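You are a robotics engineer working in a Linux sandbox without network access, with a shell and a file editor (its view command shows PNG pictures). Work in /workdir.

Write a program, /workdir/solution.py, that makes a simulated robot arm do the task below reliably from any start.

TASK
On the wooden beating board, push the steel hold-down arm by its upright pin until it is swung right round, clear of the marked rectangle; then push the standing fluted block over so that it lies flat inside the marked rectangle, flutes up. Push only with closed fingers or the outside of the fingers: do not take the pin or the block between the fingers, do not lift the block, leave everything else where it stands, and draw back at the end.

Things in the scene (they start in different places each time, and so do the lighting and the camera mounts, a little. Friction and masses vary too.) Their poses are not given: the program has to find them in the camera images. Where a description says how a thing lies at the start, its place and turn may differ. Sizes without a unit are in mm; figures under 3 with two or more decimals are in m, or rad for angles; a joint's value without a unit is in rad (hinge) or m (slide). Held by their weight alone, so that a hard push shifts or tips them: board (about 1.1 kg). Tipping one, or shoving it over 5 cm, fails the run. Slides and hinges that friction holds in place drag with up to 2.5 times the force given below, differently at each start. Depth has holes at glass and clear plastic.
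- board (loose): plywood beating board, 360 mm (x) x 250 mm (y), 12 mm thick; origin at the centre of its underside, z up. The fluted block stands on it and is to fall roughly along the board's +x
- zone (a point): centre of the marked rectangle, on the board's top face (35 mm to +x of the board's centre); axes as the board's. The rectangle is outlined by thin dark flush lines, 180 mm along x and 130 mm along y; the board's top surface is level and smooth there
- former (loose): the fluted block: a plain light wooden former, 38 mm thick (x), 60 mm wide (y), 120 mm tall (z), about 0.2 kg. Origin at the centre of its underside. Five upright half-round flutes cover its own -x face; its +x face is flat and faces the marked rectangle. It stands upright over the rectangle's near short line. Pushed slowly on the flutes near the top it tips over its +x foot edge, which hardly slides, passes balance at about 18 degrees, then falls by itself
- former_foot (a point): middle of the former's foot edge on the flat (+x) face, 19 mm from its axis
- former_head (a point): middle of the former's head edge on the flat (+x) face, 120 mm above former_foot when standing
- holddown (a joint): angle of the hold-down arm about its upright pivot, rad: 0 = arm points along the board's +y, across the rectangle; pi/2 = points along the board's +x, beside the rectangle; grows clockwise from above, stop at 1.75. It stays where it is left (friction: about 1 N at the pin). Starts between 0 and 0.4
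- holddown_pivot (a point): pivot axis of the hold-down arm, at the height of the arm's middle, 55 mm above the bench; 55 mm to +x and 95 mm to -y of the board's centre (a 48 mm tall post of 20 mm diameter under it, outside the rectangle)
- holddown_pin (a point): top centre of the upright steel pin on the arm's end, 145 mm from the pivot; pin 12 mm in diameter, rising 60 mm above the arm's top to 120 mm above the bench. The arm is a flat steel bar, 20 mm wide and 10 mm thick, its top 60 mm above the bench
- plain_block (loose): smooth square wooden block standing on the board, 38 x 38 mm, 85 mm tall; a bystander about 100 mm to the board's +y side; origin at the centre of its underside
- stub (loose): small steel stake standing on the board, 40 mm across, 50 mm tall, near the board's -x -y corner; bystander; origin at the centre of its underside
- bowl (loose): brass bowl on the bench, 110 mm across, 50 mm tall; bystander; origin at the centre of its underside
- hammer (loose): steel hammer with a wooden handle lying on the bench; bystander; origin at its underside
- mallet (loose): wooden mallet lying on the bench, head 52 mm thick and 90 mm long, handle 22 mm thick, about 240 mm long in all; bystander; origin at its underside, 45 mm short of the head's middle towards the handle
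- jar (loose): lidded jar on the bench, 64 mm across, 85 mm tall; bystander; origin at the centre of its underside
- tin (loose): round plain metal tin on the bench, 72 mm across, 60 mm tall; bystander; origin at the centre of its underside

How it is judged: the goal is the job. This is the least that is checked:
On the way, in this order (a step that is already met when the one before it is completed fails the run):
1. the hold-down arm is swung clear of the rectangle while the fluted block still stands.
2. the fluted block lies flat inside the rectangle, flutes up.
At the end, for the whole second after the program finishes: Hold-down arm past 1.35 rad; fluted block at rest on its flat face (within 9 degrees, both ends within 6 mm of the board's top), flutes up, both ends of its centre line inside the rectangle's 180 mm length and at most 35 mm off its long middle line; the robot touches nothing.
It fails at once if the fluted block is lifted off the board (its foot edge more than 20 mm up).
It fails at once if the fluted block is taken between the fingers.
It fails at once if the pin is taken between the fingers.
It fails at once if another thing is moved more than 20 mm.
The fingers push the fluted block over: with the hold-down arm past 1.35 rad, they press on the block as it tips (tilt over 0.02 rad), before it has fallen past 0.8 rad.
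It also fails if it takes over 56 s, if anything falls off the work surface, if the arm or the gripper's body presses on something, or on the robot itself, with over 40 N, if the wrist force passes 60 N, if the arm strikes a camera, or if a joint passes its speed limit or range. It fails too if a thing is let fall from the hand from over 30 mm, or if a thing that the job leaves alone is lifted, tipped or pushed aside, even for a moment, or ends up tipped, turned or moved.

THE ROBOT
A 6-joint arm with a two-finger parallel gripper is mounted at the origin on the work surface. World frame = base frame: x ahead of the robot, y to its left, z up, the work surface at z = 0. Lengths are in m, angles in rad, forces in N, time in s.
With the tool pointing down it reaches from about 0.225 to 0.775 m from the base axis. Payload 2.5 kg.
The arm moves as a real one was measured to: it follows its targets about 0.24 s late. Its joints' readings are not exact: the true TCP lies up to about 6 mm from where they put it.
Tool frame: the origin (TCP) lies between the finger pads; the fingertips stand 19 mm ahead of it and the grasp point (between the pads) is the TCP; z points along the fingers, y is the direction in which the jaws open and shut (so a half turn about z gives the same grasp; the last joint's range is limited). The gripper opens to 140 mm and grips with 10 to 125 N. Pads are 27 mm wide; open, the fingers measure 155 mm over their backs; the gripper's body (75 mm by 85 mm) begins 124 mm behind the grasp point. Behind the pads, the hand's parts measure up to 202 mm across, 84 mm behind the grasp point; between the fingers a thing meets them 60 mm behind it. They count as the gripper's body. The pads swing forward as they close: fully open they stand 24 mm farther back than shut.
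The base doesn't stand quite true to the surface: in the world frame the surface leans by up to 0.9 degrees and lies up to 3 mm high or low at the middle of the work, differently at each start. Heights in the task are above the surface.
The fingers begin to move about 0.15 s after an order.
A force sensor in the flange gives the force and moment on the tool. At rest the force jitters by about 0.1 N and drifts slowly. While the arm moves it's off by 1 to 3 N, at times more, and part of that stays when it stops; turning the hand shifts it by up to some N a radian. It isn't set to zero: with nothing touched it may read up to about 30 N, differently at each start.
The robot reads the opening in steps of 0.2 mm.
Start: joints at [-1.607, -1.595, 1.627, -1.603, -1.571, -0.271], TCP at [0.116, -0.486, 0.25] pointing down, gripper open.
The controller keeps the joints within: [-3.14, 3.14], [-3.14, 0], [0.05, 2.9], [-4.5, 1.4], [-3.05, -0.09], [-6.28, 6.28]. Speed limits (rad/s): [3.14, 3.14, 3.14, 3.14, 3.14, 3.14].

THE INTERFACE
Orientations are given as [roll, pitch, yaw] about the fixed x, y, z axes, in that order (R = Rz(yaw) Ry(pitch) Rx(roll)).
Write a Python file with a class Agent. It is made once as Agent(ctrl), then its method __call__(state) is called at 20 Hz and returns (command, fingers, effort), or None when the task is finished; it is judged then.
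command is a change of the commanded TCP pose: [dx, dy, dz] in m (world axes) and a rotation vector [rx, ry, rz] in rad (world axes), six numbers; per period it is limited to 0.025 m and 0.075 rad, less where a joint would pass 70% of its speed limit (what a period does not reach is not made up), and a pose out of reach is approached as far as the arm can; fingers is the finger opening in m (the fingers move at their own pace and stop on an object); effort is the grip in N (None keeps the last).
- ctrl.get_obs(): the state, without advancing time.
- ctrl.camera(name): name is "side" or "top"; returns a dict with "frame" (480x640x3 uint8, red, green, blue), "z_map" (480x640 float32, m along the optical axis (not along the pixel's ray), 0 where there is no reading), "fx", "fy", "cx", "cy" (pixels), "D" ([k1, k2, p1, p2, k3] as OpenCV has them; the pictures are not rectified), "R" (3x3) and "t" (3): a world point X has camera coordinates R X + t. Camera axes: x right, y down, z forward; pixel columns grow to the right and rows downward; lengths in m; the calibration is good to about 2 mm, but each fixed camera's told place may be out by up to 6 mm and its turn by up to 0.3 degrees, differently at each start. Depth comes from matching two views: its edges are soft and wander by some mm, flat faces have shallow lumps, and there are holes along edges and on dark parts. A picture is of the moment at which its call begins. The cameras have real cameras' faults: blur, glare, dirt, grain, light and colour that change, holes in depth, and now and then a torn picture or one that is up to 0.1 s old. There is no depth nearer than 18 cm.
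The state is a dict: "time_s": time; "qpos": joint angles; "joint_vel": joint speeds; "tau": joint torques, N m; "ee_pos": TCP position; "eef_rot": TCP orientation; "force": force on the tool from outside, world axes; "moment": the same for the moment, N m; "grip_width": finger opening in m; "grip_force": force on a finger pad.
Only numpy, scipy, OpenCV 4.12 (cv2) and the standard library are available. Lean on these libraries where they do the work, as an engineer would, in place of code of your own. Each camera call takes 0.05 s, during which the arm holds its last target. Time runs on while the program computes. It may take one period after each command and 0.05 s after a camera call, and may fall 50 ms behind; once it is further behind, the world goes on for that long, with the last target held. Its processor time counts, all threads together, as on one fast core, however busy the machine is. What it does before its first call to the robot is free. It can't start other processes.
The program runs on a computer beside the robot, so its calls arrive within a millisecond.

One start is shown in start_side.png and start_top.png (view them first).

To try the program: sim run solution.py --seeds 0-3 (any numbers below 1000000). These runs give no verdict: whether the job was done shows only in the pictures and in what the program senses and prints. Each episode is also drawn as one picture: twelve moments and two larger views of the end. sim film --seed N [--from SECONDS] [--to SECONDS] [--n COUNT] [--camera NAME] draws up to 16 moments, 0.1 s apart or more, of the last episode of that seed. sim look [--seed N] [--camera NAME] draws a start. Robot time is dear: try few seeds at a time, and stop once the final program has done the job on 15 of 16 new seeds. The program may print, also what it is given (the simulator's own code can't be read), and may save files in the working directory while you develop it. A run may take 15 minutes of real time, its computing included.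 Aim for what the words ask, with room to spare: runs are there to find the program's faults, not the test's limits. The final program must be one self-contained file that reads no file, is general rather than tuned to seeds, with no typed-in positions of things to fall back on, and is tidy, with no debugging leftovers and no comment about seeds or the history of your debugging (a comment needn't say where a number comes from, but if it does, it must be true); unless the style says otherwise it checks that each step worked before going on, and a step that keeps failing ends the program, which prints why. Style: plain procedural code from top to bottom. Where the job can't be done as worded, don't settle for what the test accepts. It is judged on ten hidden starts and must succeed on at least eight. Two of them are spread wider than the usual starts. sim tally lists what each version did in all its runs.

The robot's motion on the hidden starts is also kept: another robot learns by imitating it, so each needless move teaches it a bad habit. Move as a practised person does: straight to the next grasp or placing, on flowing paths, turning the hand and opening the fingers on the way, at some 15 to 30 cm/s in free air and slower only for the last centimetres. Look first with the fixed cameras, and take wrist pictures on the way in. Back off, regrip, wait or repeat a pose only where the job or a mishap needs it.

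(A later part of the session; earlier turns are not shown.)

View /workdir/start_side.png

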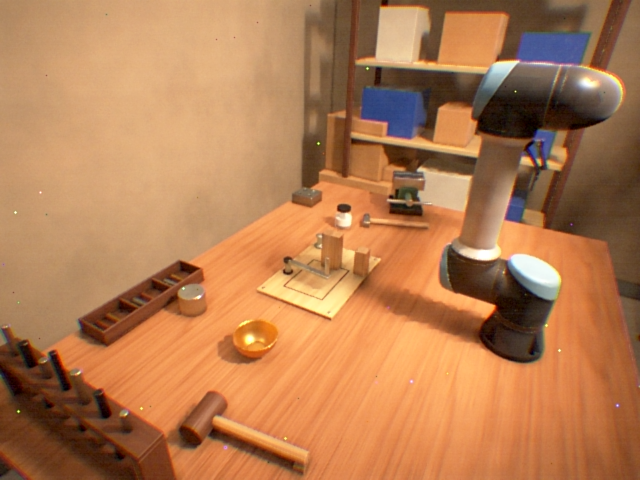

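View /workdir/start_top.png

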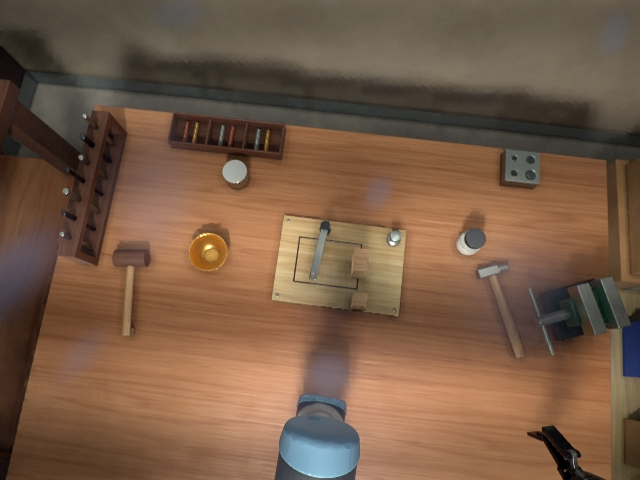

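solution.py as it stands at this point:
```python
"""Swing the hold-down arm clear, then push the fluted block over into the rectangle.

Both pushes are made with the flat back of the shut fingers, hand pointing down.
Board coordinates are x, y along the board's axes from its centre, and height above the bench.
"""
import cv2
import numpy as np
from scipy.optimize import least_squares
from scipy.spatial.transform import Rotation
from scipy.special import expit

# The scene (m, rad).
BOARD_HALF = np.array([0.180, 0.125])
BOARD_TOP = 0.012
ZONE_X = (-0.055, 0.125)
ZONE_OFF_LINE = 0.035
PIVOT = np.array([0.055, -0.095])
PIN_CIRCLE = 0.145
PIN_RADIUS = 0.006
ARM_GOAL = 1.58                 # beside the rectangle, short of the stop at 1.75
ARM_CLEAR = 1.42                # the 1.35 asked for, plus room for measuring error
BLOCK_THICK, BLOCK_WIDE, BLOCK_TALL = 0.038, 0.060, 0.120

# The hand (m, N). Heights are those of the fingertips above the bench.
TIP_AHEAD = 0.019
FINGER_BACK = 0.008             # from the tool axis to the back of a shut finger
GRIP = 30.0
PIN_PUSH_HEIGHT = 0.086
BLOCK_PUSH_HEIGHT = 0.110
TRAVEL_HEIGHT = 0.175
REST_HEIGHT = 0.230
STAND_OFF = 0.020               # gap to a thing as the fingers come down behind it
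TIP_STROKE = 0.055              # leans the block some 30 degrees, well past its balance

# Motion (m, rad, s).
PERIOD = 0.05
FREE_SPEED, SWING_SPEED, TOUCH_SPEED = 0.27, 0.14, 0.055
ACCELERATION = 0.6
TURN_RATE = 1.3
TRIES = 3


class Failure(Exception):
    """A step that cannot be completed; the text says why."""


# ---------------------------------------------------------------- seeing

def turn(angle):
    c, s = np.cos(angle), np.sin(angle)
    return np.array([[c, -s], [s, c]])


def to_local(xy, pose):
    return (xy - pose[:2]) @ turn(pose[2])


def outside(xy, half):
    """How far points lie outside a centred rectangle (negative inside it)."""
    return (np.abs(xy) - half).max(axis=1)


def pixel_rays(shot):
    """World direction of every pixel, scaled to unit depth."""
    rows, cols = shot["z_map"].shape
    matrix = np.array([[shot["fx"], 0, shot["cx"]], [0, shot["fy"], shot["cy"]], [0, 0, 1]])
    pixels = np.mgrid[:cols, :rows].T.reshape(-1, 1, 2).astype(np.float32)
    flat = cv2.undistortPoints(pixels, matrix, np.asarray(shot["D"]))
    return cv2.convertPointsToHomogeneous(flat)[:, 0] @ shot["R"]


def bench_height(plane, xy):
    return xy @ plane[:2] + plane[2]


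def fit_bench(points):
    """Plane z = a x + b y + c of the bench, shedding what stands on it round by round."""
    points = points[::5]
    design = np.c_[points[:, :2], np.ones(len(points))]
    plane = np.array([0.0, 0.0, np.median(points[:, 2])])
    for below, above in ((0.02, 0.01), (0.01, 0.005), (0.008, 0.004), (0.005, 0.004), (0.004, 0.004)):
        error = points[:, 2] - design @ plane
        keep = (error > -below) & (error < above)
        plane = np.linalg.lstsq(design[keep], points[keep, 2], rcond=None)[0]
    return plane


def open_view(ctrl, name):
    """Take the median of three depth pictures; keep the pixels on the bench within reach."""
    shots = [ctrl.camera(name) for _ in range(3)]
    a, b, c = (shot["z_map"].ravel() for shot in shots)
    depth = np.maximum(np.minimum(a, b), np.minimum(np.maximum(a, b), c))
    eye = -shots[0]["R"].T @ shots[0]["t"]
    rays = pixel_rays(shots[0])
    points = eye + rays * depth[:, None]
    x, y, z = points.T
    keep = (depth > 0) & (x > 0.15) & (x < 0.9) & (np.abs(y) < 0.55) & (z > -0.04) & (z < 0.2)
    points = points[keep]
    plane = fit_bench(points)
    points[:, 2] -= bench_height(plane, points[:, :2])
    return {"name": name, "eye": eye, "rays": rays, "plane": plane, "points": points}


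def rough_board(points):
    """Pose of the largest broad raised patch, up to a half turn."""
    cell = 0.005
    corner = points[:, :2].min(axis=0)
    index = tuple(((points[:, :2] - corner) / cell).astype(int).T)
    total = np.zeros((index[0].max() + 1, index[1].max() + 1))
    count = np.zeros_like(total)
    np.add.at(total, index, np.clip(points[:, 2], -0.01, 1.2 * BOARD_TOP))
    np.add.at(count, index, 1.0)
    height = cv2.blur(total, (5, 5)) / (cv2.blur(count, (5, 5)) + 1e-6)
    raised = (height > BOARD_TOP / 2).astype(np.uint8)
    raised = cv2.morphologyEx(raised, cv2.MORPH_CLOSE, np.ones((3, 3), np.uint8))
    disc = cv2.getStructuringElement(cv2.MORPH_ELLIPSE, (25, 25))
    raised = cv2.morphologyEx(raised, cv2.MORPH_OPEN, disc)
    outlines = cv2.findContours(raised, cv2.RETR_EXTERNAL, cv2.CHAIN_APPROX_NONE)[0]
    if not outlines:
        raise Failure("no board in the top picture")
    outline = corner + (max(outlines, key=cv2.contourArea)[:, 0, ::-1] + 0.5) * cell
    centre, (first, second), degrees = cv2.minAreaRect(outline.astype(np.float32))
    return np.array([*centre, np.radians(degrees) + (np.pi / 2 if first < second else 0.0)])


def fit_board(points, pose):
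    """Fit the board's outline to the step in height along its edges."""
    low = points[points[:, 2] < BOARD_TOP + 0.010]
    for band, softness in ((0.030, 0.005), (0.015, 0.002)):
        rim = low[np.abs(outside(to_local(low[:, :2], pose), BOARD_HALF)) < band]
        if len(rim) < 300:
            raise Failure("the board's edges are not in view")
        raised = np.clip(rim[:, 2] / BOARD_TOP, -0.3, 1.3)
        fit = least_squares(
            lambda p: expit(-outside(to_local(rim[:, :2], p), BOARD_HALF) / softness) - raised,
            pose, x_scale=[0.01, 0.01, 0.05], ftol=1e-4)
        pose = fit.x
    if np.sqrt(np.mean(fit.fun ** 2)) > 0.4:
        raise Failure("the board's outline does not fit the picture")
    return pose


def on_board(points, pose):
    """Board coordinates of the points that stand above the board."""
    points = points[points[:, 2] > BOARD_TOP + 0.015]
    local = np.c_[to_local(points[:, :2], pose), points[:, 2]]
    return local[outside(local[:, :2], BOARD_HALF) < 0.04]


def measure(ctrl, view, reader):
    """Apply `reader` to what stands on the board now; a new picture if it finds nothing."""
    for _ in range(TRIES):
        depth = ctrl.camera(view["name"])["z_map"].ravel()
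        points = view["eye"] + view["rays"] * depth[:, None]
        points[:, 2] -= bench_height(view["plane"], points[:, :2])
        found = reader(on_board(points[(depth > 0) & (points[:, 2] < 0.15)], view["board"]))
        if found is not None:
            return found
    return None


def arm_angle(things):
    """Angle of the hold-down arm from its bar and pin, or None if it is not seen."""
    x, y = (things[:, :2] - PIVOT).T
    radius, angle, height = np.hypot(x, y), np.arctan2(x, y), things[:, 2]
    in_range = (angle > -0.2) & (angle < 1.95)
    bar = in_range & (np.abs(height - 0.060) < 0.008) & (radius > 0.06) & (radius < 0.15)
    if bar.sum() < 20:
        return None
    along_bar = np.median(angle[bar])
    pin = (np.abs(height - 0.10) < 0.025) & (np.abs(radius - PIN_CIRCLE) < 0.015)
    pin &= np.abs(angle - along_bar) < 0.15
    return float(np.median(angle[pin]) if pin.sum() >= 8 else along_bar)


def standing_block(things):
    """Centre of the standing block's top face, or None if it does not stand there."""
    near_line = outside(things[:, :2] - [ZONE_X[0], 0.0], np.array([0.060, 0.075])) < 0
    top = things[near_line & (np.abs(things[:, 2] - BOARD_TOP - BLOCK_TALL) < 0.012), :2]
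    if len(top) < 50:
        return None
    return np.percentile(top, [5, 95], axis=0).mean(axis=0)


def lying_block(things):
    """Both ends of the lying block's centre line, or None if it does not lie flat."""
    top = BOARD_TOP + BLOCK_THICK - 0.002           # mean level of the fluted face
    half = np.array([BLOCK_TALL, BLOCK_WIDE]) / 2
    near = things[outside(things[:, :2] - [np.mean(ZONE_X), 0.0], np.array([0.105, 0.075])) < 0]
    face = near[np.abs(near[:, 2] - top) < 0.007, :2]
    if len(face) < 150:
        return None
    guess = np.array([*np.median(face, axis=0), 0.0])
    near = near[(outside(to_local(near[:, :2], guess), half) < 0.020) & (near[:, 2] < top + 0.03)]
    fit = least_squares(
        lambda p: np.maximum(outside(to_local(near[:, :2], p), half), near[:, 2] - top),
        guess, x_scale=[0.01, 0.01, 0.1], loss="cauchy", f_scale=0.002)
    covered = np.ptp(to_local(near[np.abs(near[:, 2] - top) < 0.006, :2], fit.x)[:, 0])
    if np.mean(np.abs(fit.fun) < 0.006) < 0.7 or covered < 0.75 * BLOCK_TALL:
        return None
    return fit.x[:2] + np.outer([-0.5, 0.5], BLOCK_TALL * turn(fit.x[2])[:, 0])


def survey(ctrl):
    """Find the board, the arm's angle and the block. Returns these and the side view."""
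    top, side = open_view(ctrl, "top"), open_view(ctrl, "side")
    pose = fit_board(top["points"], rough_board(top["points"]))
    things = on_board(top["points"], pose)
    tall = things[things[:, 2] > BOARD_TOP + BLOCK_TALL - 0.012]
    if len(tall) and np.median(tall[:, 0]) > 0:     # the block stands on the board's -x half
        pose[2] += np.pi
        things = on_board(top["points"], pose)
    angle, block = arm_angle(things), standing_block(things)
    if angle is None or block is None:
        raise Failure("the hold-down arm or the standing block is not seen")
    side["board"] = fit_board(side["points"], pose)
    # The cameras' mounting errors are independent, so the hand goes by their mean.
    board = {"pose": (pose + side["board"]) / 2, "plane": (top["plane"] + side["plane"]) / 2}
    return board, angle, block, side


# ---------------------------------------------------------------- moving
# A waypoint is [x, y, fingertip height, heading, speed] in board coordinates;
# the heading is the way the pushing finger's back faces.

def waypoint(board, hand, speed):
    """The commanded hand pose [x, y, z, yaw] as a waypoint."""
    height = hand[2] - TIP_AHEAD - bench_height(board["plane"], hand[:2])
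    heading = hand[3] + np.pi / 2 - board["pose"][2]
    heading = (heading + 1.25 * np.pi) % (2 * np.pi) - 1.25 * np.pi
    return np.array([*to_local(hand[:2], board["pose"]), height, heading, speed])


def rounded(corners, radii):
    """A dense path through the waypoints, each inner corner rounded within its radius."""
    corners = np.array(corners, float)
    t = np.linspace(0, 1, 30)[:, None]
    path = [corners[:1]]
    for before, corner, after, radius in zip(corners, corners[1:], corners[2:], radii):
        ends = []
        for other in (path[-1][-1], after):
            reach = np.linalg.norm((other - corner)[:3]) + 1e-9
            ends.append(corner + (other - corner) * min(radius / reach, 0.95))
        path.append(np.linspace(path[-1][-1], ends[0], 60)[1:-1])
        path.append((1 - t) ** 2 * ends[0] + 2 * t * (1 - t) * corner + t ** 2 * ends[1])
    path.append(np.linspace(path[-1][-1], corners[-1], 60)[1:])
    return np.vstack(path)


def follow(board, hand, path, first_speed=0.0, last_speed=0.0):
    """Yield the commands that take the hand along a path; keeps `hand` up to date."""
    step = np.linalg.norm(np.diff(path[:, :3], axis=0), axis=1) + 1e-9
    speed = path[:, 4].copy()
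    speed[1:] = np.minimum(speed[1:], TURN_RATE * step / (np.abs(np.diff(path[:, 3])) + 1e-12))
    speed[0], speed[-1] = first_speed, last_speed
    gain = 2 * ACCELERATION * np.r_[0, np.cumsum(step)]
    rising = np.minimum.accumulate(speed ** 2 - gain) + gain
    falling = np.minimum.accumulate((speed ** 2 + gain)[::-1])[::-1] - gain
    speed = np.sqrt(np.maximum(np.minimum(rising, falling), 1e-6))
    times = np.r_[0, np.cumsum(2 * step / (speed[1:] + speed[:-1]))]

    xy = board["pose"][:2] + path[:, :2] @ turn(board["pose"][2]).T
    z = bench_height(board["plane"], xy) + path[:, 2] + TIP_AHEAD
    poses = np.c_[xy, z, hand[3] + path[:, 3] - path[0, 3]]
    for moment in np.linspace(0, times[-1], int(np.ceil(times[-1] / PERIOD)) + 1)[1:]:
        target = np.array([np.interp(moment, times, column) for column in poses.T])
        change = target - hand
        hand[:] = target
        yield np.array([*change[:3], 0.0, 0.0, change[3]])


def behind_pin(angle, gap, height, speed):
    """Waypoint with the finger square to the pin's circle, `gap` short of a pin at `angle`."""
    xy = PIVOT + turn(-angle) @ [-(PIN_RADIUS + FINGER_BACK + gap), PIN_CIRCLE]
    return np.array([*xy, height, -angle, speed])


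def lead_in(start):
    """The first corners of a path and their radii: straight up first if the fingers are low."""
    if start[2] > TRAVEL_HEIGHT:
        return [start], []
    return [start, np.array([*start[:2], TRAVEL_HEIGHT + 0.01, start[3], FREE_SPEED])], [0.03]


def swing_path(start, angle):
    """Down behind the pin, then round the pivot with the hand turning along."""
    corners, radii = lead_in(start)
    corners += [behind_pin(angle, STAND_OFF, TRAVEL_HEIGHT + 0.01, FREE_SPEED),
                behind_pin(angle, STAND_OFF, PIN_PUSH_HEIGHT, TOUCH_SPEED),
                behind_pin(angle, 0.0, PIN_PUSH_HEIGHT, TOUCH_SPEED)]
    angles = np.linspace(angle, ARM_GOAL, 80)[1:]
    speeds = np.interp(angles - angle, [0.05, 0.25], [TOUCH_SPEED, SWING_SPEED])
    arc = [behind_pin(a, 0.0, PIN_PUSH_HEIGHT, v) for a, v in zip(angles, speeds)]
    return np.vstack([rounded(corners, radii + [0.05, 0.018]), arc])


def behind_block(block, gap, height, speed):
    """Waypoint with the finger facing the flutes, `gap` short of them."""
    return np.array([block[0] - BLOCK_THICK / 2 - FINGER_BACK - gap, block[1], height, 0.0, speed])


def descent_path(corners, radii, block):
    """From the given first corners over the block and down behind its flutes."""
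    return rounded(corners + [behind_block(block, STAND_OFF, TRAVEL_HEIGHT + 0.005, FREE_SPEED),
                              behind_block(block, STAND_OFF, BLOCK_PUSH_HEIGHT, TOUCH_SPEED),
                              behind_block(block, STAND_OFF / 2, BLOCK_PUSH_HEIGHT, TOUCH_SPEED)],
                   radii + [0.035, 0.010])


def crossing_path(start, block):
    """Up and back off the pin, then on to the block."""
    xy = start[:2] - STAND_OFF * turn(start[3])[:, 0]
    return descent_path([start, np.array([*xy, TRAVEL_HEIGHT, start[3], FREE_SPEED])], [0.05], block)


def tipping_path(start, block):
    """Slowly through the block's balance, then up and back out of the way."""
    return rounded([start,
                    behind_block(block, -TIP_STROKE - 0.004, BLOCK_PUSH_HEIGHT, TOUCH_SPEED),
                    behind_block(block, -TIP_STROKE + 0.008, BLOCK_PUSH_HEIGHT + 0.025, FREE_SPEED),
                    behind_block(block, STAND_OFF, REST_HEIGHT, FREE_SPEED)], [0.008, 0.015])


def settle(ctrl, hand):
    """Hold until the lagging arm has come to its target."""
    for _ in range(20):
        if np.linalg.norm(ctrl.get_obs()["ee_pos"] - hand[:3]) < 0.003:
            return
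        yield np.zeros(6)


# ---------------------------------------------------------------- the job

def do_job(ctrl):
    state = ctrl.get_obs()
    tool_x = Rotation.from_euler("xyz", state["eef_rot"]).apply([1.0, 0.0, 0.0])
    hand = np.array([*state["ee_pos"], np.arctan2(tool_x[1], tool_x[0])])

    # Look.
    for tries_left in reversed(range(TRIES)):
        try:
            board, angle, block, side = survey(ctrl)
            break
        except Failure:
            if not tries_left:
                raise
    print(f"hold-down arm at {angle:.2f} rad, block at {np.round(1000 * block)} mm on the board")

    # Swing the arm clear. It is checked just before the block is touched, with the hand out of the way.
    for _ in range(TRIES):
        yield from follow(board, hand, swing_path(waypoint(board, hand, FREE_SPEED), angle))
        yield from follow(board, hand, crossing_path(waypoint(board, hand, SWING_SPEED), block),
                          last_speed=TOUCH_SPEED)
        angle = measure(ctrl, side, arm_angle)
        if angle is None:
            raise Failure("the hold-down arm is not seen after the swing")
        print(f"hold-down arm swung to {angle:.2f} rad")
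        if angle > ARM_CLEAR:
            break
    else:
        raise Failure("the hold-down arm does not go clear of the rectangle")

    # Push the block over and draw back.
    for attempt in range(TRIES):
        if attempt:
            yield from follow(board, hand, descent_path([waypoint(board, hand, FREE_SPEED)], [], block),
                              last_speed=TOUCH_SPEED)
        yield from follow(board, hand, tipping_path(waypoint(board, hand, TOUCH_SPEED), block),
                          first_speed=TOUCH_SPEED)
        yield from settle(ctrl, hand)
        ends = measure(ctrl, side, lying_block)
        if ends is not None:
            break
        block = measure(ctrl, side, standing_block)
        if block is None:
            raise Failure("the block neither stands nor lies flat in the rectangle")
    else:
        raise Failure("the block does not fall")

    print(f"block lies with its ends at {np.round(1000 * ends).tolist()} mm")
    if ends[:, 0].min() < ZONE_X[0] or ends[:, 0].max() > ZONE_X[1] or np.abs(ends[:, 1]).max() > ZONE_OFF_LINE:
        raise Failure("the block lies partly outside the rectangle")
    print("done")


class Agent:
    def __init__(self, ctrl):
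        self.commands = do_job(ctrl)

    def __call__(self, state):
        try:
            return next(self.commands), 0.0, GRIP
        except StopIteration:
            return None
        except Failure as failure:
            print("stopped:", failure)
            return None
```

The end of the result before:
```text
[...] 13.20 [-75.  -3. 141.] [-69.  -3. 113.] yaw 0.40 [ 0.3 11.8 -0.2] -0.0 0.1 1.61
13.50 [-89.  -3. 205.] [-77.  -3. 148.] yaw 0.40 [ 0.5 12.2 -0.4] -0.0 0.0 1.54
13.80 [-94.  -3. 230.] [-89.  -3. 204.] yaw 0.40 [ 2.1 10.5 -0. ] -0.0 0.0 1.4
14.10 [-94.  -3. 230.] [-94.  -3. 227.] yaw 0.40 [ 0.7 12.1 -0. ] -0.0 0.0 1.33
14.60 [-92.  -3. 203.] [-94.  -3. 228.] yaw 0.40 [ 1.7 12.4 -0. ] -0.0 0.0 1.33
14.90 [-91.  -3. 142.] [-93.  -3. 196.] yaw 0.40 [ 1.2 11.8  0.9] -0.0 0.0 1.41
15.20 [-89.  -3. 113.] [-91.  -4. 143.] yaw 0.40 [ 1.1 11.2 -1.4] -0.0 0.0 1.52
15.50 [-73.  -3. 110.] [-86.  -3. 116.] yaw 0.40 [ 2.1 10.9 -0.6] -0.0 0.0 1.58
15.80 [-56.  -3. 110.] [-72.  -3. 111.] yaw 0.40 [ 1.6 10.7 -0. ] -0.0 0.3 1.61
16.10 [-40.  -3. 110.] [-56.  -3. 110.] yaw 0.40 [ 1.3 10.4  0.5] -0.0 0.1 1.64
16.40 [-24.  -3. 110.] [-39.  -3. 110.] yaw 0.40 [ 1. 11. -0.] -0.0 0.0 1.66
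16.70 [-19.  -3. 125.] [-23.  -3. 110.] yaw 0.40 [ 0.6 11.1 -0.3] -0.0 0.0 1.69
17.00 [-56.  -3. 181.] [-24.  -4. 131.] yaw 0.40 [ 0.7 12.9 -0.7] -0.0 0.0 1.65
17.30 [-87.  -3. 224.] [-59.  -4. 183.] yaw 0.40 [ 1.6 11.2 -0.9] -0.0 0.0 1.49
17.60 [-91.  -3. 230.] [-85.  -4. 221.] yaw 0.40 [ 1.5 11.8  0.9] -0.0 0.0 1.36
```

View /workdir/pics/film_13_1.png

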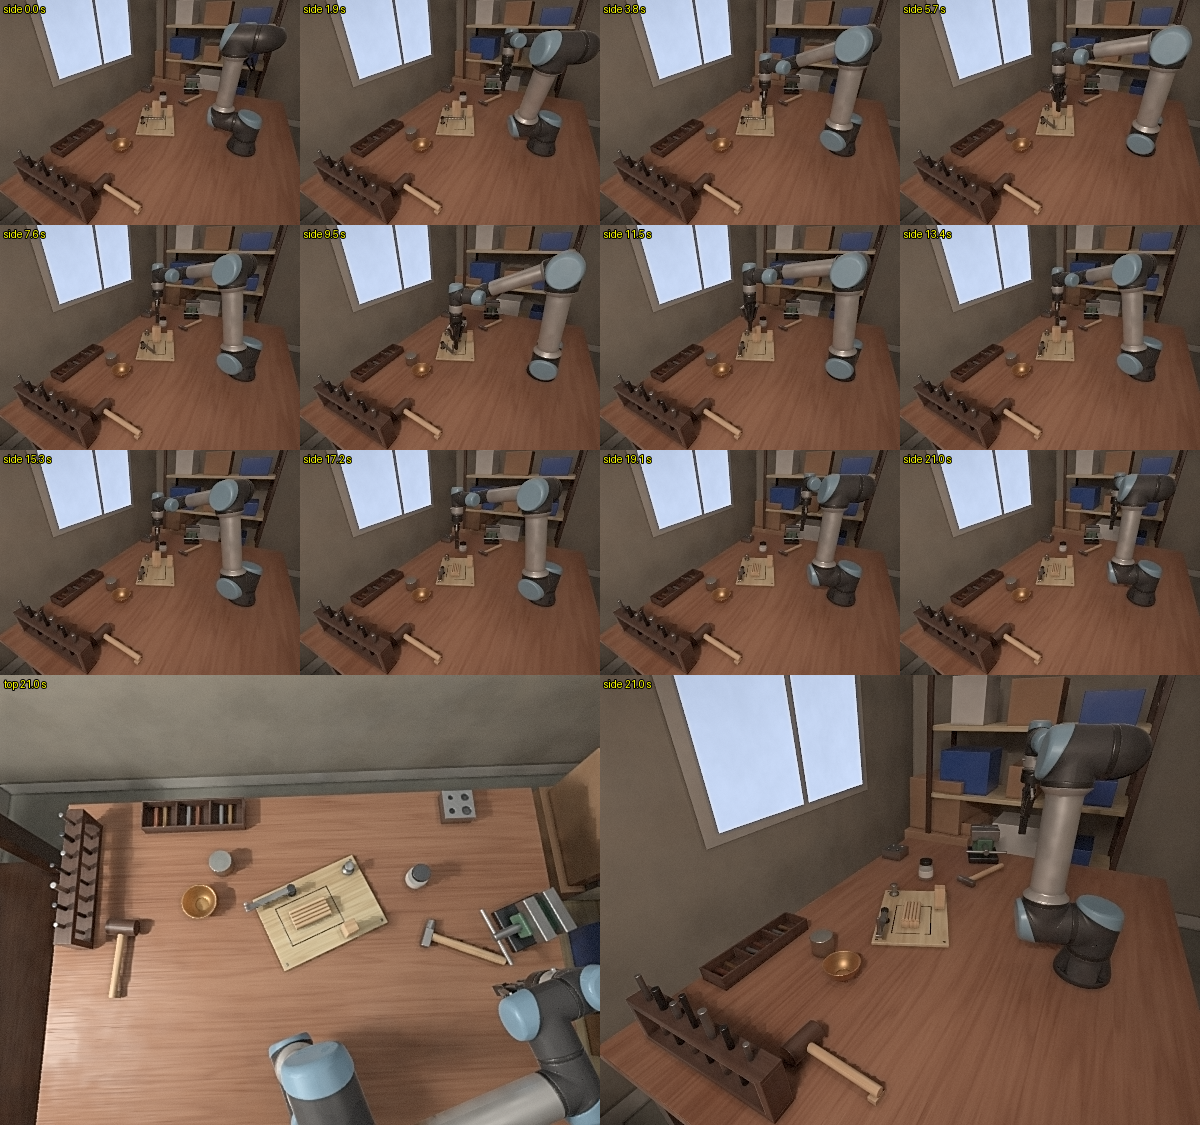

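```bash
cd /workdir; python3 - <<'E'
s=open('solution.py').read()
s=s.replace('''lies flat in the rectangle")
''','''lies flat in the rectangle")
        print("the block still stands")
''')
s=s.replace("""    for before, corner, after, radius in zip(corners, corners[1:], corners[2:], radii):""","""    for corner, after, radius in zip(corners[1:], corners[2:], radii):""")
open('solution.py','w').write(s)
E
cat solution.py | sed -n '195,400p'; sim run solution.py --seeds 100-107
```

```text
    fit = least_squares(
        lambda p: np.maximum(outside(to_local(near[:, :2], p), half), near[:, 2] - top),
        guess, x_scale=[0.01, 0.01, 0.1], loss="cauchy", f_scale=0.002)
    covered = np.ptp(to_local(near[np.abs(near[:, 2] - top) < 0.006, :2], fit.x)[:, 0])
    if np.mean(np.abs(fit.fun) < 0.006) < 0.7 or covered < 0.75 * BLOCK_TALL:
        return None
    return fit.x[:2] + np.outer([-0.5, 0.5], BLOCK_TALL * turn(fit.x[2])[:, 0])


def survey(ctrl):
    """Find the board, the arm's angle and the block. Returns these and the side view."""
    top, side = open_view(ctrl, "top"), open_view(ctrl, "side")
    pose = fit_board(top["points"], rough_board(top["points"]))
    things = on_board(top["points"], pose)
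    tall = things[things[:, 2] > BOARD_TOP + BLOCK_TALL - 0.012]
    if len(tall) and np.median(tall[:, 0]) > 0:     # the block stands on the board's -x half
        pose[2] += np.pi
        things = on_board(top["points"], pose)
    angle, block = arm_angle(things), standing_block(things)
    if angle is None or block is None:
        raise Failure("the hold-down arm or the standing block is not seen")
    side["board"] = fit_board(side["points"], pose)
    # The cameras' mounting errors are independent, so the hand goes by their mean.
    board = {"pose": (pose + side["board"]) / 2, "plane": (top["plane"] + side["plane"]) / 2}
    return board, angle, block, side


# ---------------------------------------------------------------- moving
# A waypoint is [x, y, fingertip height, heading, speed] in board coordinates;
# the heading is the way the pushing finger's back faces.

def waypoint(board, hand, speed):
    """The commanded hand pose [x, y, z, yaw] as a waypoint."""
    height = hand[2] - TIP_AHEAD - bench_height(board["plane"], hand[:2])
    heading = hand[3] + np.pi / 2 - board["pose"][2]
    heading = (heading + 1.25 * np.pi) % (2 * np.pi) - 1.25 * np.pi
    return np.array([*to_local(hand[:2], board["pose"]), height, heading, speed])


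def rounded(corners, radii):
    """A dense path through the waypoints, each inner corner rounded within its radius."""
    corners = np.array(corners, float)
    t = np.linspace(0, 1, 30)[:, None]
    path = [corners[:1]]
    for corner, after, radius in zip(corners[1:], corners[2:], radii):
        ends = []
        for other in (path[-1][-1], after):
            reach = np.linalg.norm((other - corner)[:3]) + 1e-9
            ends.append(corner + (other - corner) * min(radius / reach, 0.95))
        path.append(np.linspace(path[-1][-1], ends[0], 60)[1:-1])
        path.append((1 - t) ** 2 * ends[0] + 2 * t * (1 - t) * corner + t ** 2 * ends[1])
    path.append(np.linspace(path[-1][-1], corners[-1], 60)[1:])
    return np.vstack(path)


def follow(board, hand, path, first_speed=0.0, last_speed=0.0):
    """Yield the commands that take the hand along a path; keeps `hand` up to date."""
    step = np.linalg.norm(np.diff(path[:, :3], axis=0), axis=1) + 1e-9
    speed = path[:, 4].copy()
    speed[1:] = np.minimum(speed[1:], TURN_RATE * step / (np.abs(np.diff(path[:, 3])) + 1e-12))
    speed[0], speed[-1] = first_speed, last_speed
    gain = 2 * ACCELERATION * np.r_[0, np.cumsum(step)]
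    rising = np.minimum.accumulate(speed ** 2 - gain) + gain
    falling = np.minimum.accumulate((speed ** 2 + gain)[::-1])[::-1] - gain
    speed = np.sqrt(np.maximum(np.minimum(rising, falling), 1e-6))
    times = np.r_[0, np.cumsum(2 * step / (speed[1:] + speed[:-1]))]

    xy = board["pose"][:2] + path[:, :2] @ turn(board["pose"][2]).T
    z = bench_height(board["plane"], xy) + path[:, 2] + TIP_AHEAD
    poses = np.c_[xy, z, hand[3] + path[:, 3] - path[0, 3]]
    for moment in np.linspace(0, times[-1], int(np.ceil(times[-1] / PERIOD)) + 1)[1:]:
        target = np.array([np.interp(moment, times, column) for column in poses.T])
        change = target - hand
        hand[:] = target
        yield np.array([*change[:3], 0.0, 0.0, change[3]])


def behind_pin(angle, gap, height, speed):
    """Waypoint with the finger square to the pin's circle, `gap` short of a pin at `angle`."""
    xy = PIVOT + turn(-angle) @ [-(PIN_RADIUS + FINGER_BACK + gap), PIN_CIRCLE]
    return np.array([*xy, height, -angle, speed])


def lead_in(start):
    """The first corners of a path and their radii: straight up first if the fingers are low."""
    if start[2] > TRAVEL_HEIGHT:
        return [start], []
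    return [start, np.array([*start[:2], TRAVEL_HEIGHT + 0.01, start[3], FREE_SPEED])], [0.03]


def swing_path(start, angle):
    """Down behind the pin, then round the pivot with the hand turning along."""
    corners, radii = lead_in(start)
    corners += [behind_pin(angle, STAND_OFF, TRAVEL_HEIGHT + 0.01, FREE_SPEED),
                behind_pin(angle, STAND_OFF, PIN_PUSH_HEIGHT, TOUCH_SPEED),
                behind_pin(angle, 0.0, PIN_PUSH_HEIGHT, TOUCH_SPEED)]
    angles = np.linspace(angle, ARM_GOAL, 80)[1:]
    speeds = np.interp(angles - angle, [0.05, 0.25], [TOUCH_SPEED, SWING_SPEED])
    arc = [behind_pin(a, 0.0, PIN_PUSH_HEIGHT, v) for a, v in zip(angles, speeds)]
    return np.vstack([rounded(corners, radii + [0.05, 0.018]), arc])


def behind_block(block, gap, height, speed):
    """Waypoint with the finger facing the flutes, `gap` short of them."""
    return np.array([block[0] - BLOCK_THICK / 2 - FINGER_BACK - gap, block[1], height, 0.0, speed])


def descent_path(corners, radii, block):
    """From the given first corners over the block and down behind its flutes."""
    return rounded(corners + [behind_block(block, STAND_OFF, TRAVEL_HEIGHT + 0.005, FREE_SPEED),
                              behind_block(block, STAND_OFF, BLOCK_PUSH_HEIGHT, TOUCH_SPEED),
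                              behind_block(block, STAND_OFF / 2, BLOCK_PUSH_HEIGHT, TOUCH_SPEED)],
                   radii + [0.035, 0.010])


def crossing_path(start, block):
    """Up and back off the pin, then on to the block."""
    xy = start[:2] - STAND_OFF * turn(start[3])[:, 0]
    return descent_path([start, np.array([*xy, TRAVEL_HEIGHT, start[3], FREE_SPEED])], [0.05], block)


def tipping_path(start, block):
    """Slowly through the block's balance, then up and back out of the way."""
    return rounded([start,
                    behind_block(block, -TIP_STROKE - 0.004, BLOCK_PUSH_HEIGHT, TOUCH_SPEED),
                    behind_block(block, -TIP_STROKE + 0.008, BLOCK_PUSH_HEIGHT + 0.025, FREE_SPEED),
                    behind_block(block, STAND_OFF, REST_HEIGHT, FREE_SPEED)], [0.008, 0.015])


def settle(ctrl, hand):
    """Hold until the lagging arm has come to its target."""
    for _ in range(20):
        if np.linalg.norm(ctrl.get_obs()["ee_pos"] - hand[:3]) < 0.003:
            return
        yield np.zeros(6)


# ---------------------------------------------------------------- the job

def do_job(ctrl):
    state = ctrl.get_obs()
    tool_x = Rotation.from_euler("xyz", state["eef_rot"]).apply([1.0, 0.0, 0.0])
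    hand = np.array([*state["ee_pos"], np.arctan2(tool_x[1], tool_x[0])])

    # Look.
    for tries_left in reversed(range(TRIES)):
        try:
            board, angle, block, side = survey(ctrl)
            break
        except Failure:
            if not tries_left:
                raise
    print(f"hold-down arm at {angle:.2f} rad, block at {np.round(1000 * block)} mm on the board")

    # Swing the arm clear. It is checked just before the block is touched, with the hand out of the way.
    for _ in range(TRIES):
        yield from follow(board, hand, swing_path(waypoint(board, hand, FREE_SPEED), angle))
        yield from follow(board, hand, crossing_path(waypoint(board, hand, SWING_SPEED), block),
                          last_speed=TOUCH_SPEED)
        angle = measure(ctrl, side, arm_angle)
        if angle is None:
            raise Failure("the hold-down arm is not seen after the swing")
        print(f"hold-down arm swung to {angle:.2f} rad")
        if angle > ARM_CLEAR:
            break
    else:
        raise Failure("the hold-down arm does not go clear of the rectangle")

    # Push the block over and draw back.
    for attempt in range(TRIES):
        if attempt:
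            yield from follow(board, hand, descent_path([waypoint(board, hand, FREE_SPEED)], [], block),
                              last_speed=TOUCH_SPEED)
        yield from follow(board, hand, tipping_path(waypoint(board, hand, TOUCH_SPEED), block),
                          first_speed=TOUCH_SPEED)
        yield from settle(ctrl, hand)
        ends = measure(ctrl, side, lying_block)
        if ends is not None:
            break
        block = measure(ctrl, side, standing_block)
        if block is None:
            raise Failure("the block neither stands nor lies flat in the rectangle")
        print("the block still stands")
    else:
        raise Failure("the block does not fall")

    print(f"block lies with its ends at {np.round(1000 * ends).tolist()} mm")
    if ends[:, 0].min() < ZONE_X[0] or ends[:, 0].max() > ZONE_X[1] or np.abs(ends[:, 1]).max() > ZONE_OFF_LINE:
        raise Failure("the block lies partly outside the rectangle")
    print("done")


class Agent:
    def __init__(self, ctrl):
        self.commands = do_job(ctrl)

    def __call__(self, state):
        try:
            return next(self.commands), 0.0, GRIP
        except StopIteration:
            return None
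        except Failure as failure:
            print("stopped:", failure)
            return None
seed 100: ran (12.2 s, 0.05 s of it while the program computed)
  peaks (forces smoothed over 0.04 s; joint_speed as a share of its limit): {'wrist_N': 3.36, 'joint_speed': 0.53}
  printed:
    hold-down arm at 0.01 rad, block at [-40.   3.] mm on the board
    hold-down arm swung to 1.63 rad
    block lies with its ends at [[-19.0, 0.0], [100.0, 15.0]] mm
    done
seed 101: ran (11.4 s)
  peaks (forces smoothed over 0.04 s; joint_speed as a share of its limit): {'wrist_N': 2.86, 'joint_speed': 0.53}
  printed:
    hold-down arm at 0.23 rad, block at [-47.  13.] mm on the board
    hold-down arm swung to 1.58 rad
    block lies with its ends at [[-30.0, 9.0], [90.0, 6.0]] mm
    done
seed 102: ran (11.6 s)
  peaks (forces smoothed over 0.04 s; joint_speed as a share of its limit): {'wrist_N': 5.7, 'joint_speed': 0.56}
  printed:
    hold-down arm at 0.29 rad, block at [-45.   1.] mm on the board
    hold-down arm swung to 1.58 rad
    block lies with its ends at [[-25.0, -3.0], [95.0, 2.0]] mm
    done
seed 103: ran (11.65 s, 0.05 s of it while the program computed)
  peaks (forces smoothed over 0.04 s; joint_speed as a share of its limit): {'wrist_N': 16.03, 'joint_speed': 0.53}
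  printed:
    hold-down arm at 0.08 rad, block at [-40.  -6.] mm on the board
    hold-down arm swung to 1.59 rad
    block lies with its ends at [[-18.0, -9.0], [102.0, -10.0]] mm
    done
seed 104: ran (12.0 s)
  peaks (forces smoothed over 0.04 s; joint_speed as a share of its limit): {'wrist_N': 4.27, 'joint_speed': 0.55}
  printed:
    hold-down arm at 0.20 rad, block at [-49.   7.] mm on the board
    hold-down arm swung to 1.54 rad
    block lies with its ends at [[-27.0, 2.0], [93.0, 3.0]] mm
    done
seed 105: ran (12.25 s, 0.05 s of it while the program computed)
  peaks (forces smoothed over 0.04 s; joint_speed as a share of its limit): {'wrist_N': 3.14, 'joint_speed': 0.53}
  printed:
    hold-down arm at 0.13 rad, block at [-48.  -5.] mm on the board
    hold-down arm swung to 1.59 rad
    block lies with its ends at [[-26.0, -6.0], [94.0, -8.0]] mm
    done
seed 106: ran (11.55 s, 0.05 s of it while the program computed)
  peaks (forces smoothed over 0.04 s; joint_speed as a share of its limit): {'wrist_N': 7.04, 'joint_speed': 0.54}
  printed:
    hold-down arm at 0.36 rad, block at [-39.  -4.] mm on the board
    hold-down arm swung to 1.57 rad
    block lies with its ends at [[-20.0, -6.0], [99.0, -18.0]] mm
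    done
seed 107: ran (11.35 s)
  peaks (forces smoothed over 0.04 s; joint_speed as a share of its limit): {'wrist_N': 3.01, 'joint_speed': 0.53}
  printed:
    hold-down arm at 0.41 rad, block at [-44.  -7.] mm on the board
    hold-down arm swung to 1.56 rad
    block lies with its ends at [[-27.0, -9.0], [93.0, 1.0]] mm
    done
seed 100 drawn, picture: /workdir/pics/film_21_100.png
seed 101 drawn, picture: /workdir/pics/film_21_101.png
seed 102 drawn, picture: /workdir/pics/film_21_102.png
seed 103 drawn, picture: /workdir/pics/film_21_103.png
seed 104 drawn, picture: /workdir/pics/film_21_104.png
seed 105 drawn, picture: /workdir/pics/film_21_105.png
seed 106 drawn, picture: /workdir/pics/film_21_106.png
seed 107 drawn, picture: /workdir/pics/film_21_107.png
8 run
```

```bash
cd /workdir; cat solution.py wrap.py > dev.py; sim run dev.py --seeds 103-103; python3 ev.py 5 5; sed 's/i%3==0/55<i<200/' tr.py > tr1.py; python3 tr1.py 5
```

```text
seed 103: ran (13.5 s, 0.05 s of it while the program computed)
  peaks (forces smoothed over 0.04 s; joint_speed as a share of its limit): {'wrist_N': 12.94, 'joint_speed': 0.53}
  printed:
    hold-down arm at 0.08 rad, block at [-40.  -7.] mm on the board
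    hold-down arm swung to 1.60 rad
    block lies with its ends at [[-18.0, -8.0], [102.0, -10.0]] mm
    done
    finished at 10.3
    log 5
seed 103 drawn, picture: /workdir/pics/film_22_103.png
1 run
5 board [568. -58. 109.] cams [5. 5.] moved [ 0.4  0.6 -0. ] arm 0.08>1.59 block [-39.  -6.] -5 > 1 deg [-19.  -5. 101.  -3.] plain [-0.  2.] stub [2. 2.] touch 25 16 F 6.5 gaps 0 reach 0.617 q3 1.32
3.15 [ 33.  52. 104.] [ 29.  57. 143.] yaw 0.23 [-2.3  3.7  0.8] 0.0 0.0 1.82
3.20 [ 33.  52. 100.] [ 30.  55. 135.] yaw 0.23 [-2.   3.   0.3] 0.0 0.0 1.83
3.25 [34. 52. 96.] [ 31.  54. 128.] yaw 0.24 [-1.8  3.9  0.7] 0.0 0.0 1.84
3.30 [36. 52. 93.] [ 32.  54. 122.] yaw 0.24 [-2.6  3.   0.5] 0.0 0.0 1.85
3.35 [38. 52. 90.] [ 32.  53. 116.] yaw 0.24 [-3.   2.7 -0.4] 0.0 0.0 1.86
3.40 [40. 52. 88.] [ 33.  53. 110.] yaw 0.24 [-3.2  3.4  0.2] 0.0 0.0 1.87
3.45 [43. 51. 87.] [ 33.  52. 105.] yaw 0.24 [-1.9  2.9  0.3] 0.0 0.0 1.88
3.50 [46. 51. 86.] [ 34.  52. 101.] yaw 0.24 [-2.3  3.5 -0.3] 0.0 0.0 1.89
3.55 [48. 51. 86.] [36. 52. 97.] yaw 0.24 [-2.3  3.8  0.4] 0.0 0.0 1.9
3.60 [51. 51. 86.] [38. 52. 94.] yaw 0.24 [-2.4  3.5  0.6] 0.0 0.0 1.9
3.65 [54. 51. 86.] [40. 52. 92.] yaw 0.24 [-2.1  3.8  0.6] 0.0 0.0 1.91
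3.70 [57. 51. 86.] [42. 52. 90.] yaw 0.24 [-4.4  1.6  6.8] -0.0 3.1 1.91
3.75 [59. 51. 86.] [44. 51. 90.] yaw 0.24 [-6.7  0.5 16.7] -0.0 6.5 1.92
3.80 [62. 50. 86.] [46. 51. 89.] yaw 0.24 [-0.9  2.6  2.4] -0.0 1.3 1.92
3.85 [66. 50. 86.] [49. 51. 88.] yaw 0.23 [-1.4  1.2  3.7] -0.0 1.4 1.92
3.90 [69. 50. 86.] [52. 51. 87.] yaw 0.23 [-2.3  1.4  2.5] -0.0 1.4 1.93
3.95 [74. 49. 86.] [54. 51. 87.] yaw 0.21 [-1.1  0.9  3. ] -0.0 1.4 1.93
4.00 [79. 49. 86.] [57. 50. 87.] yaw 0.20 [-1.8  1.4  3. ] -0.0 1.4 1.93
4.05 [85. 48. 86.] [60. 50. 87.] yaw 0.18 [-2.3  1.4  2.5] -0.0 1.5 1.93
4.10 [91. 46. 86.] [64. 50. 87.] yaw 0.16 [-1.4  1.9  3.5] -0.0 1.5 1.94
4.15 [98. 44. 86.] [68. 49. 87.] yaw 0.13 [-1.1  0.9  4.7] -0.0 1.6 1.94
4.20 [104.  42.  86.] [72. 49. 86.] yaw 0.11 [-1.2  0.4  4.2] -0.0 1.5 1.94
4.25 [111.  39.  86.] [77. 48. 86.] yaw 0.07 [0.4 1.4 3.9] -0.0 1.5 1.94
4.30 [117.  37.  86.] [82. 47. 86.] yaw 0.04 [-1.   1.7  3.2] -0.0 1.5 1.95
4.35 [124.  34.  86.] [88. 46. 86.] yaw -0.00 [-1.3  0.4  3.5] -0.0 1.5 1.95
4.40 [130.  30.  86.] [94. 44. 86.] yaw -0.05 [-0.1  0.   3.1] -0.0 1.4 1.95
4.45 [136.  26.  86.] [100.  42.  86.] yaw -0.09 [0.2 0.9 2.5] -0.0 1.3 1.95
4.50 [141.  22.  86.] [106.  40.  86.] yaw -0.14 [0.8 0.3 0.7] -0.0 1.2 1.94
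4.55 [147.  18.  86.] [112.  37.  86.] yaw -0.18 [-0.1  1.3  1. ] -0.0 1.1 1.94
4.60 [152.  14.  86.] [118.  34.  86.] yaw -0.23 [-0.1  0.7  1.1] -0.0 1.0 1.94
4.65 [157.   9.  86.] [124.  31.  86.] yaw -0.28 [-0.3  1.2  0.7] -0.0 1.0 1.93
4.70 [162.   4.  86.] [130.  28.  86.] yaw -0.32 [ 0.6  0.4 -0.2] -0.0 0.9 1.93
4.75 [167.  -2.  86.] [136.  24.  86.] yaw -0.37 [ 0.1 -0.3  0.8] -0.0 0.9 1.92
4.80 [171.  -7.  86.] [141.  20.  86.] yaw -0.42 [-0.6 -0.4  1.1] -0.0 0.9 1.91
4.85 [175. -13.  86.] [147.  15.  86.] yaw -0.47 [-0.   0.9  0.6] -0.0 0.9 1.91
4.90 [179. -19.  86.] [152.  11.  86.] yaw -0.52 [ 0.3 -1.2 -0.8] -0.0 0.9 1.9
4.95 [183. -25.  86.] [157.   6.  86.] yaw -0.56 [-1.4 -0.6 -1.1] -0.0 0.9 1.89
5.00 [186. -31.  86.] [162.   1.  86.] yaw -0.61 [-0.8 -0.7 -0.2] -0.0 0.9 1.87
5.05 [189. -37.  86.] [166.  -4.  86.] yaw -0.66 [-0.2 -1.3  0.7] -0.0 0.9 1.86
5.10 [191. -44.  86.] [170. -10.  86.] yaw -0.71 [-1.3 -2.3  0.8] -0.0 0.9 1.85
5.15 [194. -50.  86.] [174. -15.  86.] yaw -0.76 [-0.5 -1.   0.5] -0.0 0.9 1.84
5.20 [196. -57.  86.] [178. -21.  86.] yaw -0.80 [ 0.3 -1.9  0.3] -0.0 0.9 1.82
5.25 [197. -64.  86.] [181. -27.  86.] yaw -0.85 [ 0.7 -1.6  0.1] -0.0 0.9 1.8
5.30 [199. -70.  86.] [185. -33.  86.] yaw -0.90 [ 0.2 -1.3  1.6] -0.0 1.0 1.79
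5.35 [199. -75.  86.] [187. -39.  86.] yaw -0.95 [-1.5 -0.7  1.2] -0.0 1.0 1.77
5.40 [200. -79.  86.] [190. -46.  86.] yaw -1.00 [-0.9 -0.7  0.1] -0.0 1.0 1.75
5.45 [200. -81.  86.] [192. -52.  86.] yaw -1.04 [-0.5 -2.   0.5] -0.0 1.0 1.74
5.50 [200. -82.  86.] [194. -59.  86.] yaw -1.09 [ 0.4 -2.3 -0. ] -0.0 1.0 1.72
5.55 [200. -82.  87.] [196. -64.  86.] yaw -1.13 [ 0.7 -1.4  0.8] -0.0 1.0 1.7
5.60 [200. -82.  89.] [197. -69.  86.] yaw -1.16 [-0.6 -2.8  0.5] -0.0 1.0 1.69
5.65 [200. -81.  93.] [198. -73.  86.] yaw -1.19 [-0.9 -2.1  0.1] -0.0 0.9 1.68
5.70 [200. -80.  98.] [198. -75.  86.] yaw -1.21 [-1.  -1.1  0.4] -0.0 0.8 1.67
5.75 [200. -78. 105.] [199. -77.  87.] yaw -1.22 [-1.9 -0.3 -1.3] -0.0 0.6 1.66
5.80 [200. -76. 113.] [199. -78.  88.] yaw -1.23 [-1.6 -1.1 -1.5] -0.0 0.6 1.66
5.85 [200. -74. 122.] [200. -79.  90.] yaw -1.24 [-0.9 -0.2 -0.9] -0.0 0.0 1.65
5.90 [200. -72. 131.] [200. -79.  94.] yaw -1.25 [-0.   0.1 -1.2] -0.0 0.0 1.65
5.95 [199. -70. 142.] [200. -78.  98.] yaw -1.25 [ 0.7  0.9 -0.8] -0.0 0.0 1.64
6.00 [195. -67. 152.] [200. -78. 104.] yaw -1.25 [ 0.8  0.1 -2.3] -0.0 0.0 1.63
6.05 [189. -63. 162.] [200. -76. 111.] yaw -1.25 [-0.2  0.  -0.9] -0.0 0.0 1.63
6.10 [179. -60. 169.] [200. -75. 119.] yaw -1.25 [ 1.1  0.6 -1.4] -0.0 0.0 1.62
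6.15 [168. -56. 174.] [198. -73. 127.] yaw -1.25 [-0.5  1.  -0.5] -0.0 0.0 1.61
6.20 [156. -54. 176.] [196. -71. 136.] yaw -1.23 [-0.5  2.2 -0.4] -0.0 0.0 1.6
6.25 [144. -51. 176.] [192. -68. 145.] yaw -1.21 [-0.5  2.   0.4] -0.0 0.0 1.59
6.30 [132. -49. 176.] [186. -65. 153.] yaw -1.18 [-0.2  1.5 -0.3] -0.0 0.0 1.58
6.35 [120. -47. 176.] [178. -63. 160.] yaw -1.14 [ 0.   2.4 -0.2] -0.0 0.0 1.57
6.40 [109. -45. 177.] [170. -60. 165.] yaw -1.09 [1.  1.7 0.4] -0.0 0.0 1.57
6.45 [ 97. -42. 177.] [160. -57. 168.] yaw -1.03 [0.7 2.4 0.2] -0.0 0.0 1.56
6.50 [ 85. -40. 177.] [150. -55. 171.] yaw -0.98 [ 0.9  1.7 -0.4] -0.0 0.0 1.56
6.55 [ 73. -38. 177.] [139. -52. 173.] yaw -0.92 [ 0.2  2.3 -0.8] -0.0 0.0 1.56
6.60 [ 61. -35. 177.] [128. -50. 174.] yaw -0.86 [-1.5  1.2 -0.9] -0.0 0.0 1.56
6.65 [ 50. -33. 178.] [116. -47. 175.] yaw -0.79 [ 0.2  1.7 -0.5] -0.0 0.0 1.56
6.70 [ 38. -31. 178.] [105. -45. 176.] yaw -0.73 [ 0.   1.1 -0.1] -0.0 0.0 1.55
6.75 [ 26. -29. 178.] [ 93. -43. 176.] yaw -0.67 [-1.3  0.8  0.1] -0.0 0.0 1.55
6.80 [ 14. -26. 178.] [ 81. -40. 177.] yaw -0.60 [-1.5  2.2  0.7] -0.0 0.0 1.55
6.85 [  2. -24. 178.] [ 70. -38. 177.] yaw -0.54 [-1.7  2.4  0.5] -0.0 0.0 1.54
6.90 [ -9. -22. 179.] [ 58. -36. 177.] yaw -0.47 [-0.6  2.6 -1. ] -0.0 0.0 1.54
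6.95 [-21. -19. 179.] [ 46. -34. 178.] yaw -0.41 [-0.2  4.2 -1.2] -0.0 0.0 1.54
7.00 [-33. -17. 179.] [ 35. -31. 178.] yaw -0.34 [-0.3  2.9 -0.8] -0.0 0.0 1.53
7.05 [-45. -15. 179.] [ 23. -29. 178.] yaw -0.28 [-0.7  4.  -0.6] -0.0 0.0 1.52
7.10 [-57. -13. 179.] [ 11. -27. 178.] yaw -0.21 [-1.3  4.7  0. ] -0.0 0.0 1.52
7.15 [-68. -10. 177.] [ -1. -24. 179.] yaw -0.15 [-1.5  3.4  1.3] -0.0 0.0 1.51
7.20 [-79.  -8. 170.] [-13. -22. 179.] yaw -0.08 [-1.9  3.6 -1. ] -0.0 0.0 1.5
7.25 [-84.  -7. 161.] [-24. -20. 179.] yaw -0.02 [ 0.   3.6 -0.7] -0.0 0.0 1.49
7.30 [-86.  -7. 151.] [-36. -18. 178.] yaw 0.04 [-0.9  3.6  0.3] -0.0 0.0 1.48
7.35 [-87.  -7. 143.] [-48. -15. 177.] yaw 0.11 [-0.7  2.4  0.8] -0.0 0.0 1.48
7.40 [-87.  -7. 136.] [-58. -13. 173.] yaw 0.16 [-1.6  3.6  0.5] -0.0 0.0 1.48
7.45 [-87.  -7. 129.] [-66. -12. 168.] yaw 0.21 [-1.5  3.6  0.3] 0.0 0.0 1.48
7.50 [-87.  -7. 124.] [-72. -10. 162.] yaw 0.24 [-2.7  3.5  0.6] 0.0 0.0 1.49
7.55 [-87.  -7. 120.] [-77.  -9. 155.] yaw 0.27 [-3.   2.9  1.2] 0.0 0.0 1.49
7.60 [-86.  -7. 116.] [-80.  -9. 148.] yaw 0.28 [-2.5  2.7  0.4] -0.0 0.0 1.5
7.65 [-85.  -7. 113.] [-82.  -8. 142.] yaw 0.30 [-2.9  3.   0.3] -0.0 0.0 1.51
7.70 [-82.  -7. 111.] [-84.  -8. 136.] yaw 0.31 [-3.   2.3 -0.1] -0.0 0.0 1.52
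7.75 [-80.  -7. 110.] [-85.  -7. 130.] yaw 0.31 [-2.   2.7 -0.4] -0.0 0.0 1.53
7.80 [-77.  -7. 110.] [-85.  -7. 125.] yaw 0.32 [-2.5  3.6 -0.2] 0.0 0.0 1.54
7.90 [-74.  -7. 110.] [-83.  -7. 118.] yaw 0.32 [-2.7  3.7  0.2] 0.0 0.0 1.56
7.95 [-71.  -7. 110.] [-82.  -7. 115.] yaw 0.32 [-2.5  3.4  0. ] -0.0 0.0 1.57
8.00 [-69.  -7. 110.] [-80.  -7. 114.] yaw 0.32 [-3.   3.1  0.4] -0.0 0.0 1.57
8.05 [-66.  -7. 110.] [-79.  -7. 113.] yaw 0.32 [-2.6  2.7  0.8] -0.0 0.0 1.58
8.10 [-63.  -7. 110.] [-77.  -7. 112.] yaw 0.32 [-2.9  2.4  0.4] -0.0 0.0 1.58
8.15 [-60.  -7. 110.] [-75.  -7. 111.] yaw 0.32 [-2.3  2.5  0.7] -0.0 0.8 1.59
8.20 [-58.  -7. 110.] [-73.  -7. 111.] yaw 0.32 [-2.9  2.3  0.6] -0.0 0.3 1.59
8.25 [-55.  -7. 110.] [-70.  -7. 111.] yaw 0.32 [-2.9  2.4  0.6] -0.0 0.3 1.59
8.30 [-52.  -7. 110.] [-68.  -7. 110.] yaw 0.32 [-2.6  2.4  0.2] -0.0 0.3 1.6
8.35 [-50.  -7. 110.] [-65.  -7. 110.] yaw 0.32 [-3.   1.9  0.4] -0.0 0.3 1.6
8.40 [-47.  -7. 110.] [-62.  -7. 110.] yaw 0.32 [-3.8  2.7  1.1] -0.0 0.2 1.61
8.45 [-44.  -7. 110.] [-60.  -7. 110.] yaw 0.32 [-2.8  2.5  0.8] -0.0 0.2 1.61
8.50 [-41.  -7. 110.] [-57.  -7. 110.] yaw 0.32 [-2.4  2.3  0.7] -0.0 0.2 1.61
8.55 [-39.  -7. 110.] [-54.  -7. 110.] yaw 0.32 [-3.2  3.4 -0.4] -0.0 0.1 1.62
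8.60 [-36.  -7. 110.] [-52.  -7. 110.] yaw 0.32 [-3.2  3.2  0.5] -0.0 0.1 1.62
8.65 [-33.  -7. 110.] [-49.  -7. 110.] yaw 0.32 [-2.1  3.2 -1.6] -0.0 0.0 1.63
8.70 [-31.  -7. 110.] [-46.  -7. 110.] yaw 0.32 [-3.   3.7 -0.1] -0.0 0.0 1.63
8.75 [-28.  -7. 110.] [-43.  -7. 110.] yaw 0.32 [-2.4  3.2 -0.2] -0.0 0.0 1.63
8.80 [-25.  -7. 110.] [-41.  -7. 110.] yaw 0.32 [-2.3  4.2 -0.8] -0.0 0.0 1.64
8.85 [-22.  -7. 110.] [-38.  -7. 110.] yaw 0.32 [-2.5  3.3 -0.5] -0.0 0.0 1.64
8.90 [-20.  -7. 110.] [-35.  -7. 110.] yaw 0.32 [-2.8  3.6  0.3] -0.0 0.0 1.64
8.95 [-17.  -7. 110.] [-33.  -7. 110.] yaw 0.32 [-3.3  3.1  0.8] -0.0 0.0 1.65
9.00 [-14.  -7. 110.] [-30.  -7. 110.] yaw 0.32 [-3.2  3.5  1.2] -0.0 0.0 1.65
9.05 [-12.  -7. 111.] [-27.  -7. 110.] yaw 0.32 [-1.8  4.  -0. ] -0.0 0.0 1.66
9.10 [-10.  -7. 114.] [-24.  -7. 110.] yaw 0.32 [-2.5  3.6 -0.3] -0.0 0.0 1.66
9.15 [-12.  -7. 119.] [-22.  -7. 110.] yaw 0.32 [-3.3  3.5 -1.3] -0.0 0.0 1.66
9.20 [-15.  -7. 125.] [-19.  -7. 110.] yaw 0.32 [-2.5  3.2 -1.4] -0.0 0.0 1.67
9.25 [-19.  -7. 132.] [-17.  -7. 111.] yaw 0.32 [-2.8  4.9 -1. ] -0.0 0.0 1.67
9.30 [-24.  -7. 140.] [-15.  -7. 113.] yaw 0.32 [-3.2  4.2 -0.6] -0.0 0.0 1.67
9.35 [-30.  -7. 149.] [-15.  -7. 116.] yaw 0.32 [-3.6  4.7 -1.8] -0.0 0.0 1.66
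9.40 [-37.  -7. 159.] [-16.  -7. 120.] yaw 0.32 [-3.4  4.9 -2.3] -0.0 0.0 1.65
9.45 [-45.  -7. 170.] [-17.  -7. 125.] yaw 0.32 [-3.6  4.8 -1.9] -0.0 0.0 1.64
9.50 [-52.  -7. 181.] [-20.  -7. 131.] yaw 0.32 [-3.3  4.  -1.8] -0.0 0.0 1.63
9.55 [-60.  -7. 191.] [-24.  -7. 138.] yaw 0.32 [-3.4  4.2 -2.1] -0.0 0.0 1.61
9.60 [-66.  -7. 200.] [-30.  -7. 146.] yaw 0.32 [-5.   3.9 -1.3] -0.0 0.0 1.58
9.65 [-71.  -7. 208.] [-36.  -7. 155.] yaw 0.32 [-2.8  4.2 -1.1] -0.0 0.0 1.56
9.70 [-76.  -7. 215.] [-42.  -7. 165.] yaw 0.32 [-2.8  5.8 -0.2] -0.0 0.0 1.53
9.75 [-80.  -7. 220.] [-48.  -8. 174.] yaw 0.32 [-3.1  4.2 -0.6] -0.0 0.0 1.5
9.80 [-83.  -7. 224.] [-55.  -8. 183.] yaw 0.32 [-4.7  3.6 -0.1] -0.0 0.0 1.47
9.85 [-85.  -7. 227.] [-61.  -8. 192.] yaw 0.32 [-3.6  4.2  0. ] -0.0 0.0 1.45
9.90 [-86.  -7. 229.] [-66.  -8. 200.] yaw 0.32 [-2.5  4.7 -0.1] -0.0 0.0 1.42
9.95 [-87.  -7. 230.] [-71.  -7. 207.] yaw 0.32 [-3.8  4.5  1.1] -0.0 0.0 1.4
10.00 [-87.  -7. 230.] [-75.  -7. 212.] yaw 0.32 [-2.   3.3  0.5] -0.0 0.0 1.38
10.05 [-87.  -7. 230.] [-78.  -7. 217.] yaw 0.32 [-2.6  3.3  0.1] -0.0 0.0 1.36
10.10 [-87.  -7. 230.] [-81.  -7. 221.] yaw 0.32 [-3.   3.7  0.6] -0.0 0.0 1.35
10.15 [-87.  -7. 230.] [-83.  -7. 224.] yaw 0.32 [-2.6  4.2  1.1] -0.0 0.0 1.34
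10.20 [-87.  -7. 230.] [-84.  -7. 226.] yaw 0.32 [-4.   3.5  0.2] -0.0 0.0 1.33
10.25 [-87.  -7. 230.] [-85.  -7. 227.] yaw 0.32 [-3.6  4.1 -1.1] -0.0 0.0 1.33
10.35 [-87.  -7. 230.] [-86.  -7. 229.] yaw 0.32 [-3.1  4.8 -0.4] -0.0 0.0 1.32
```

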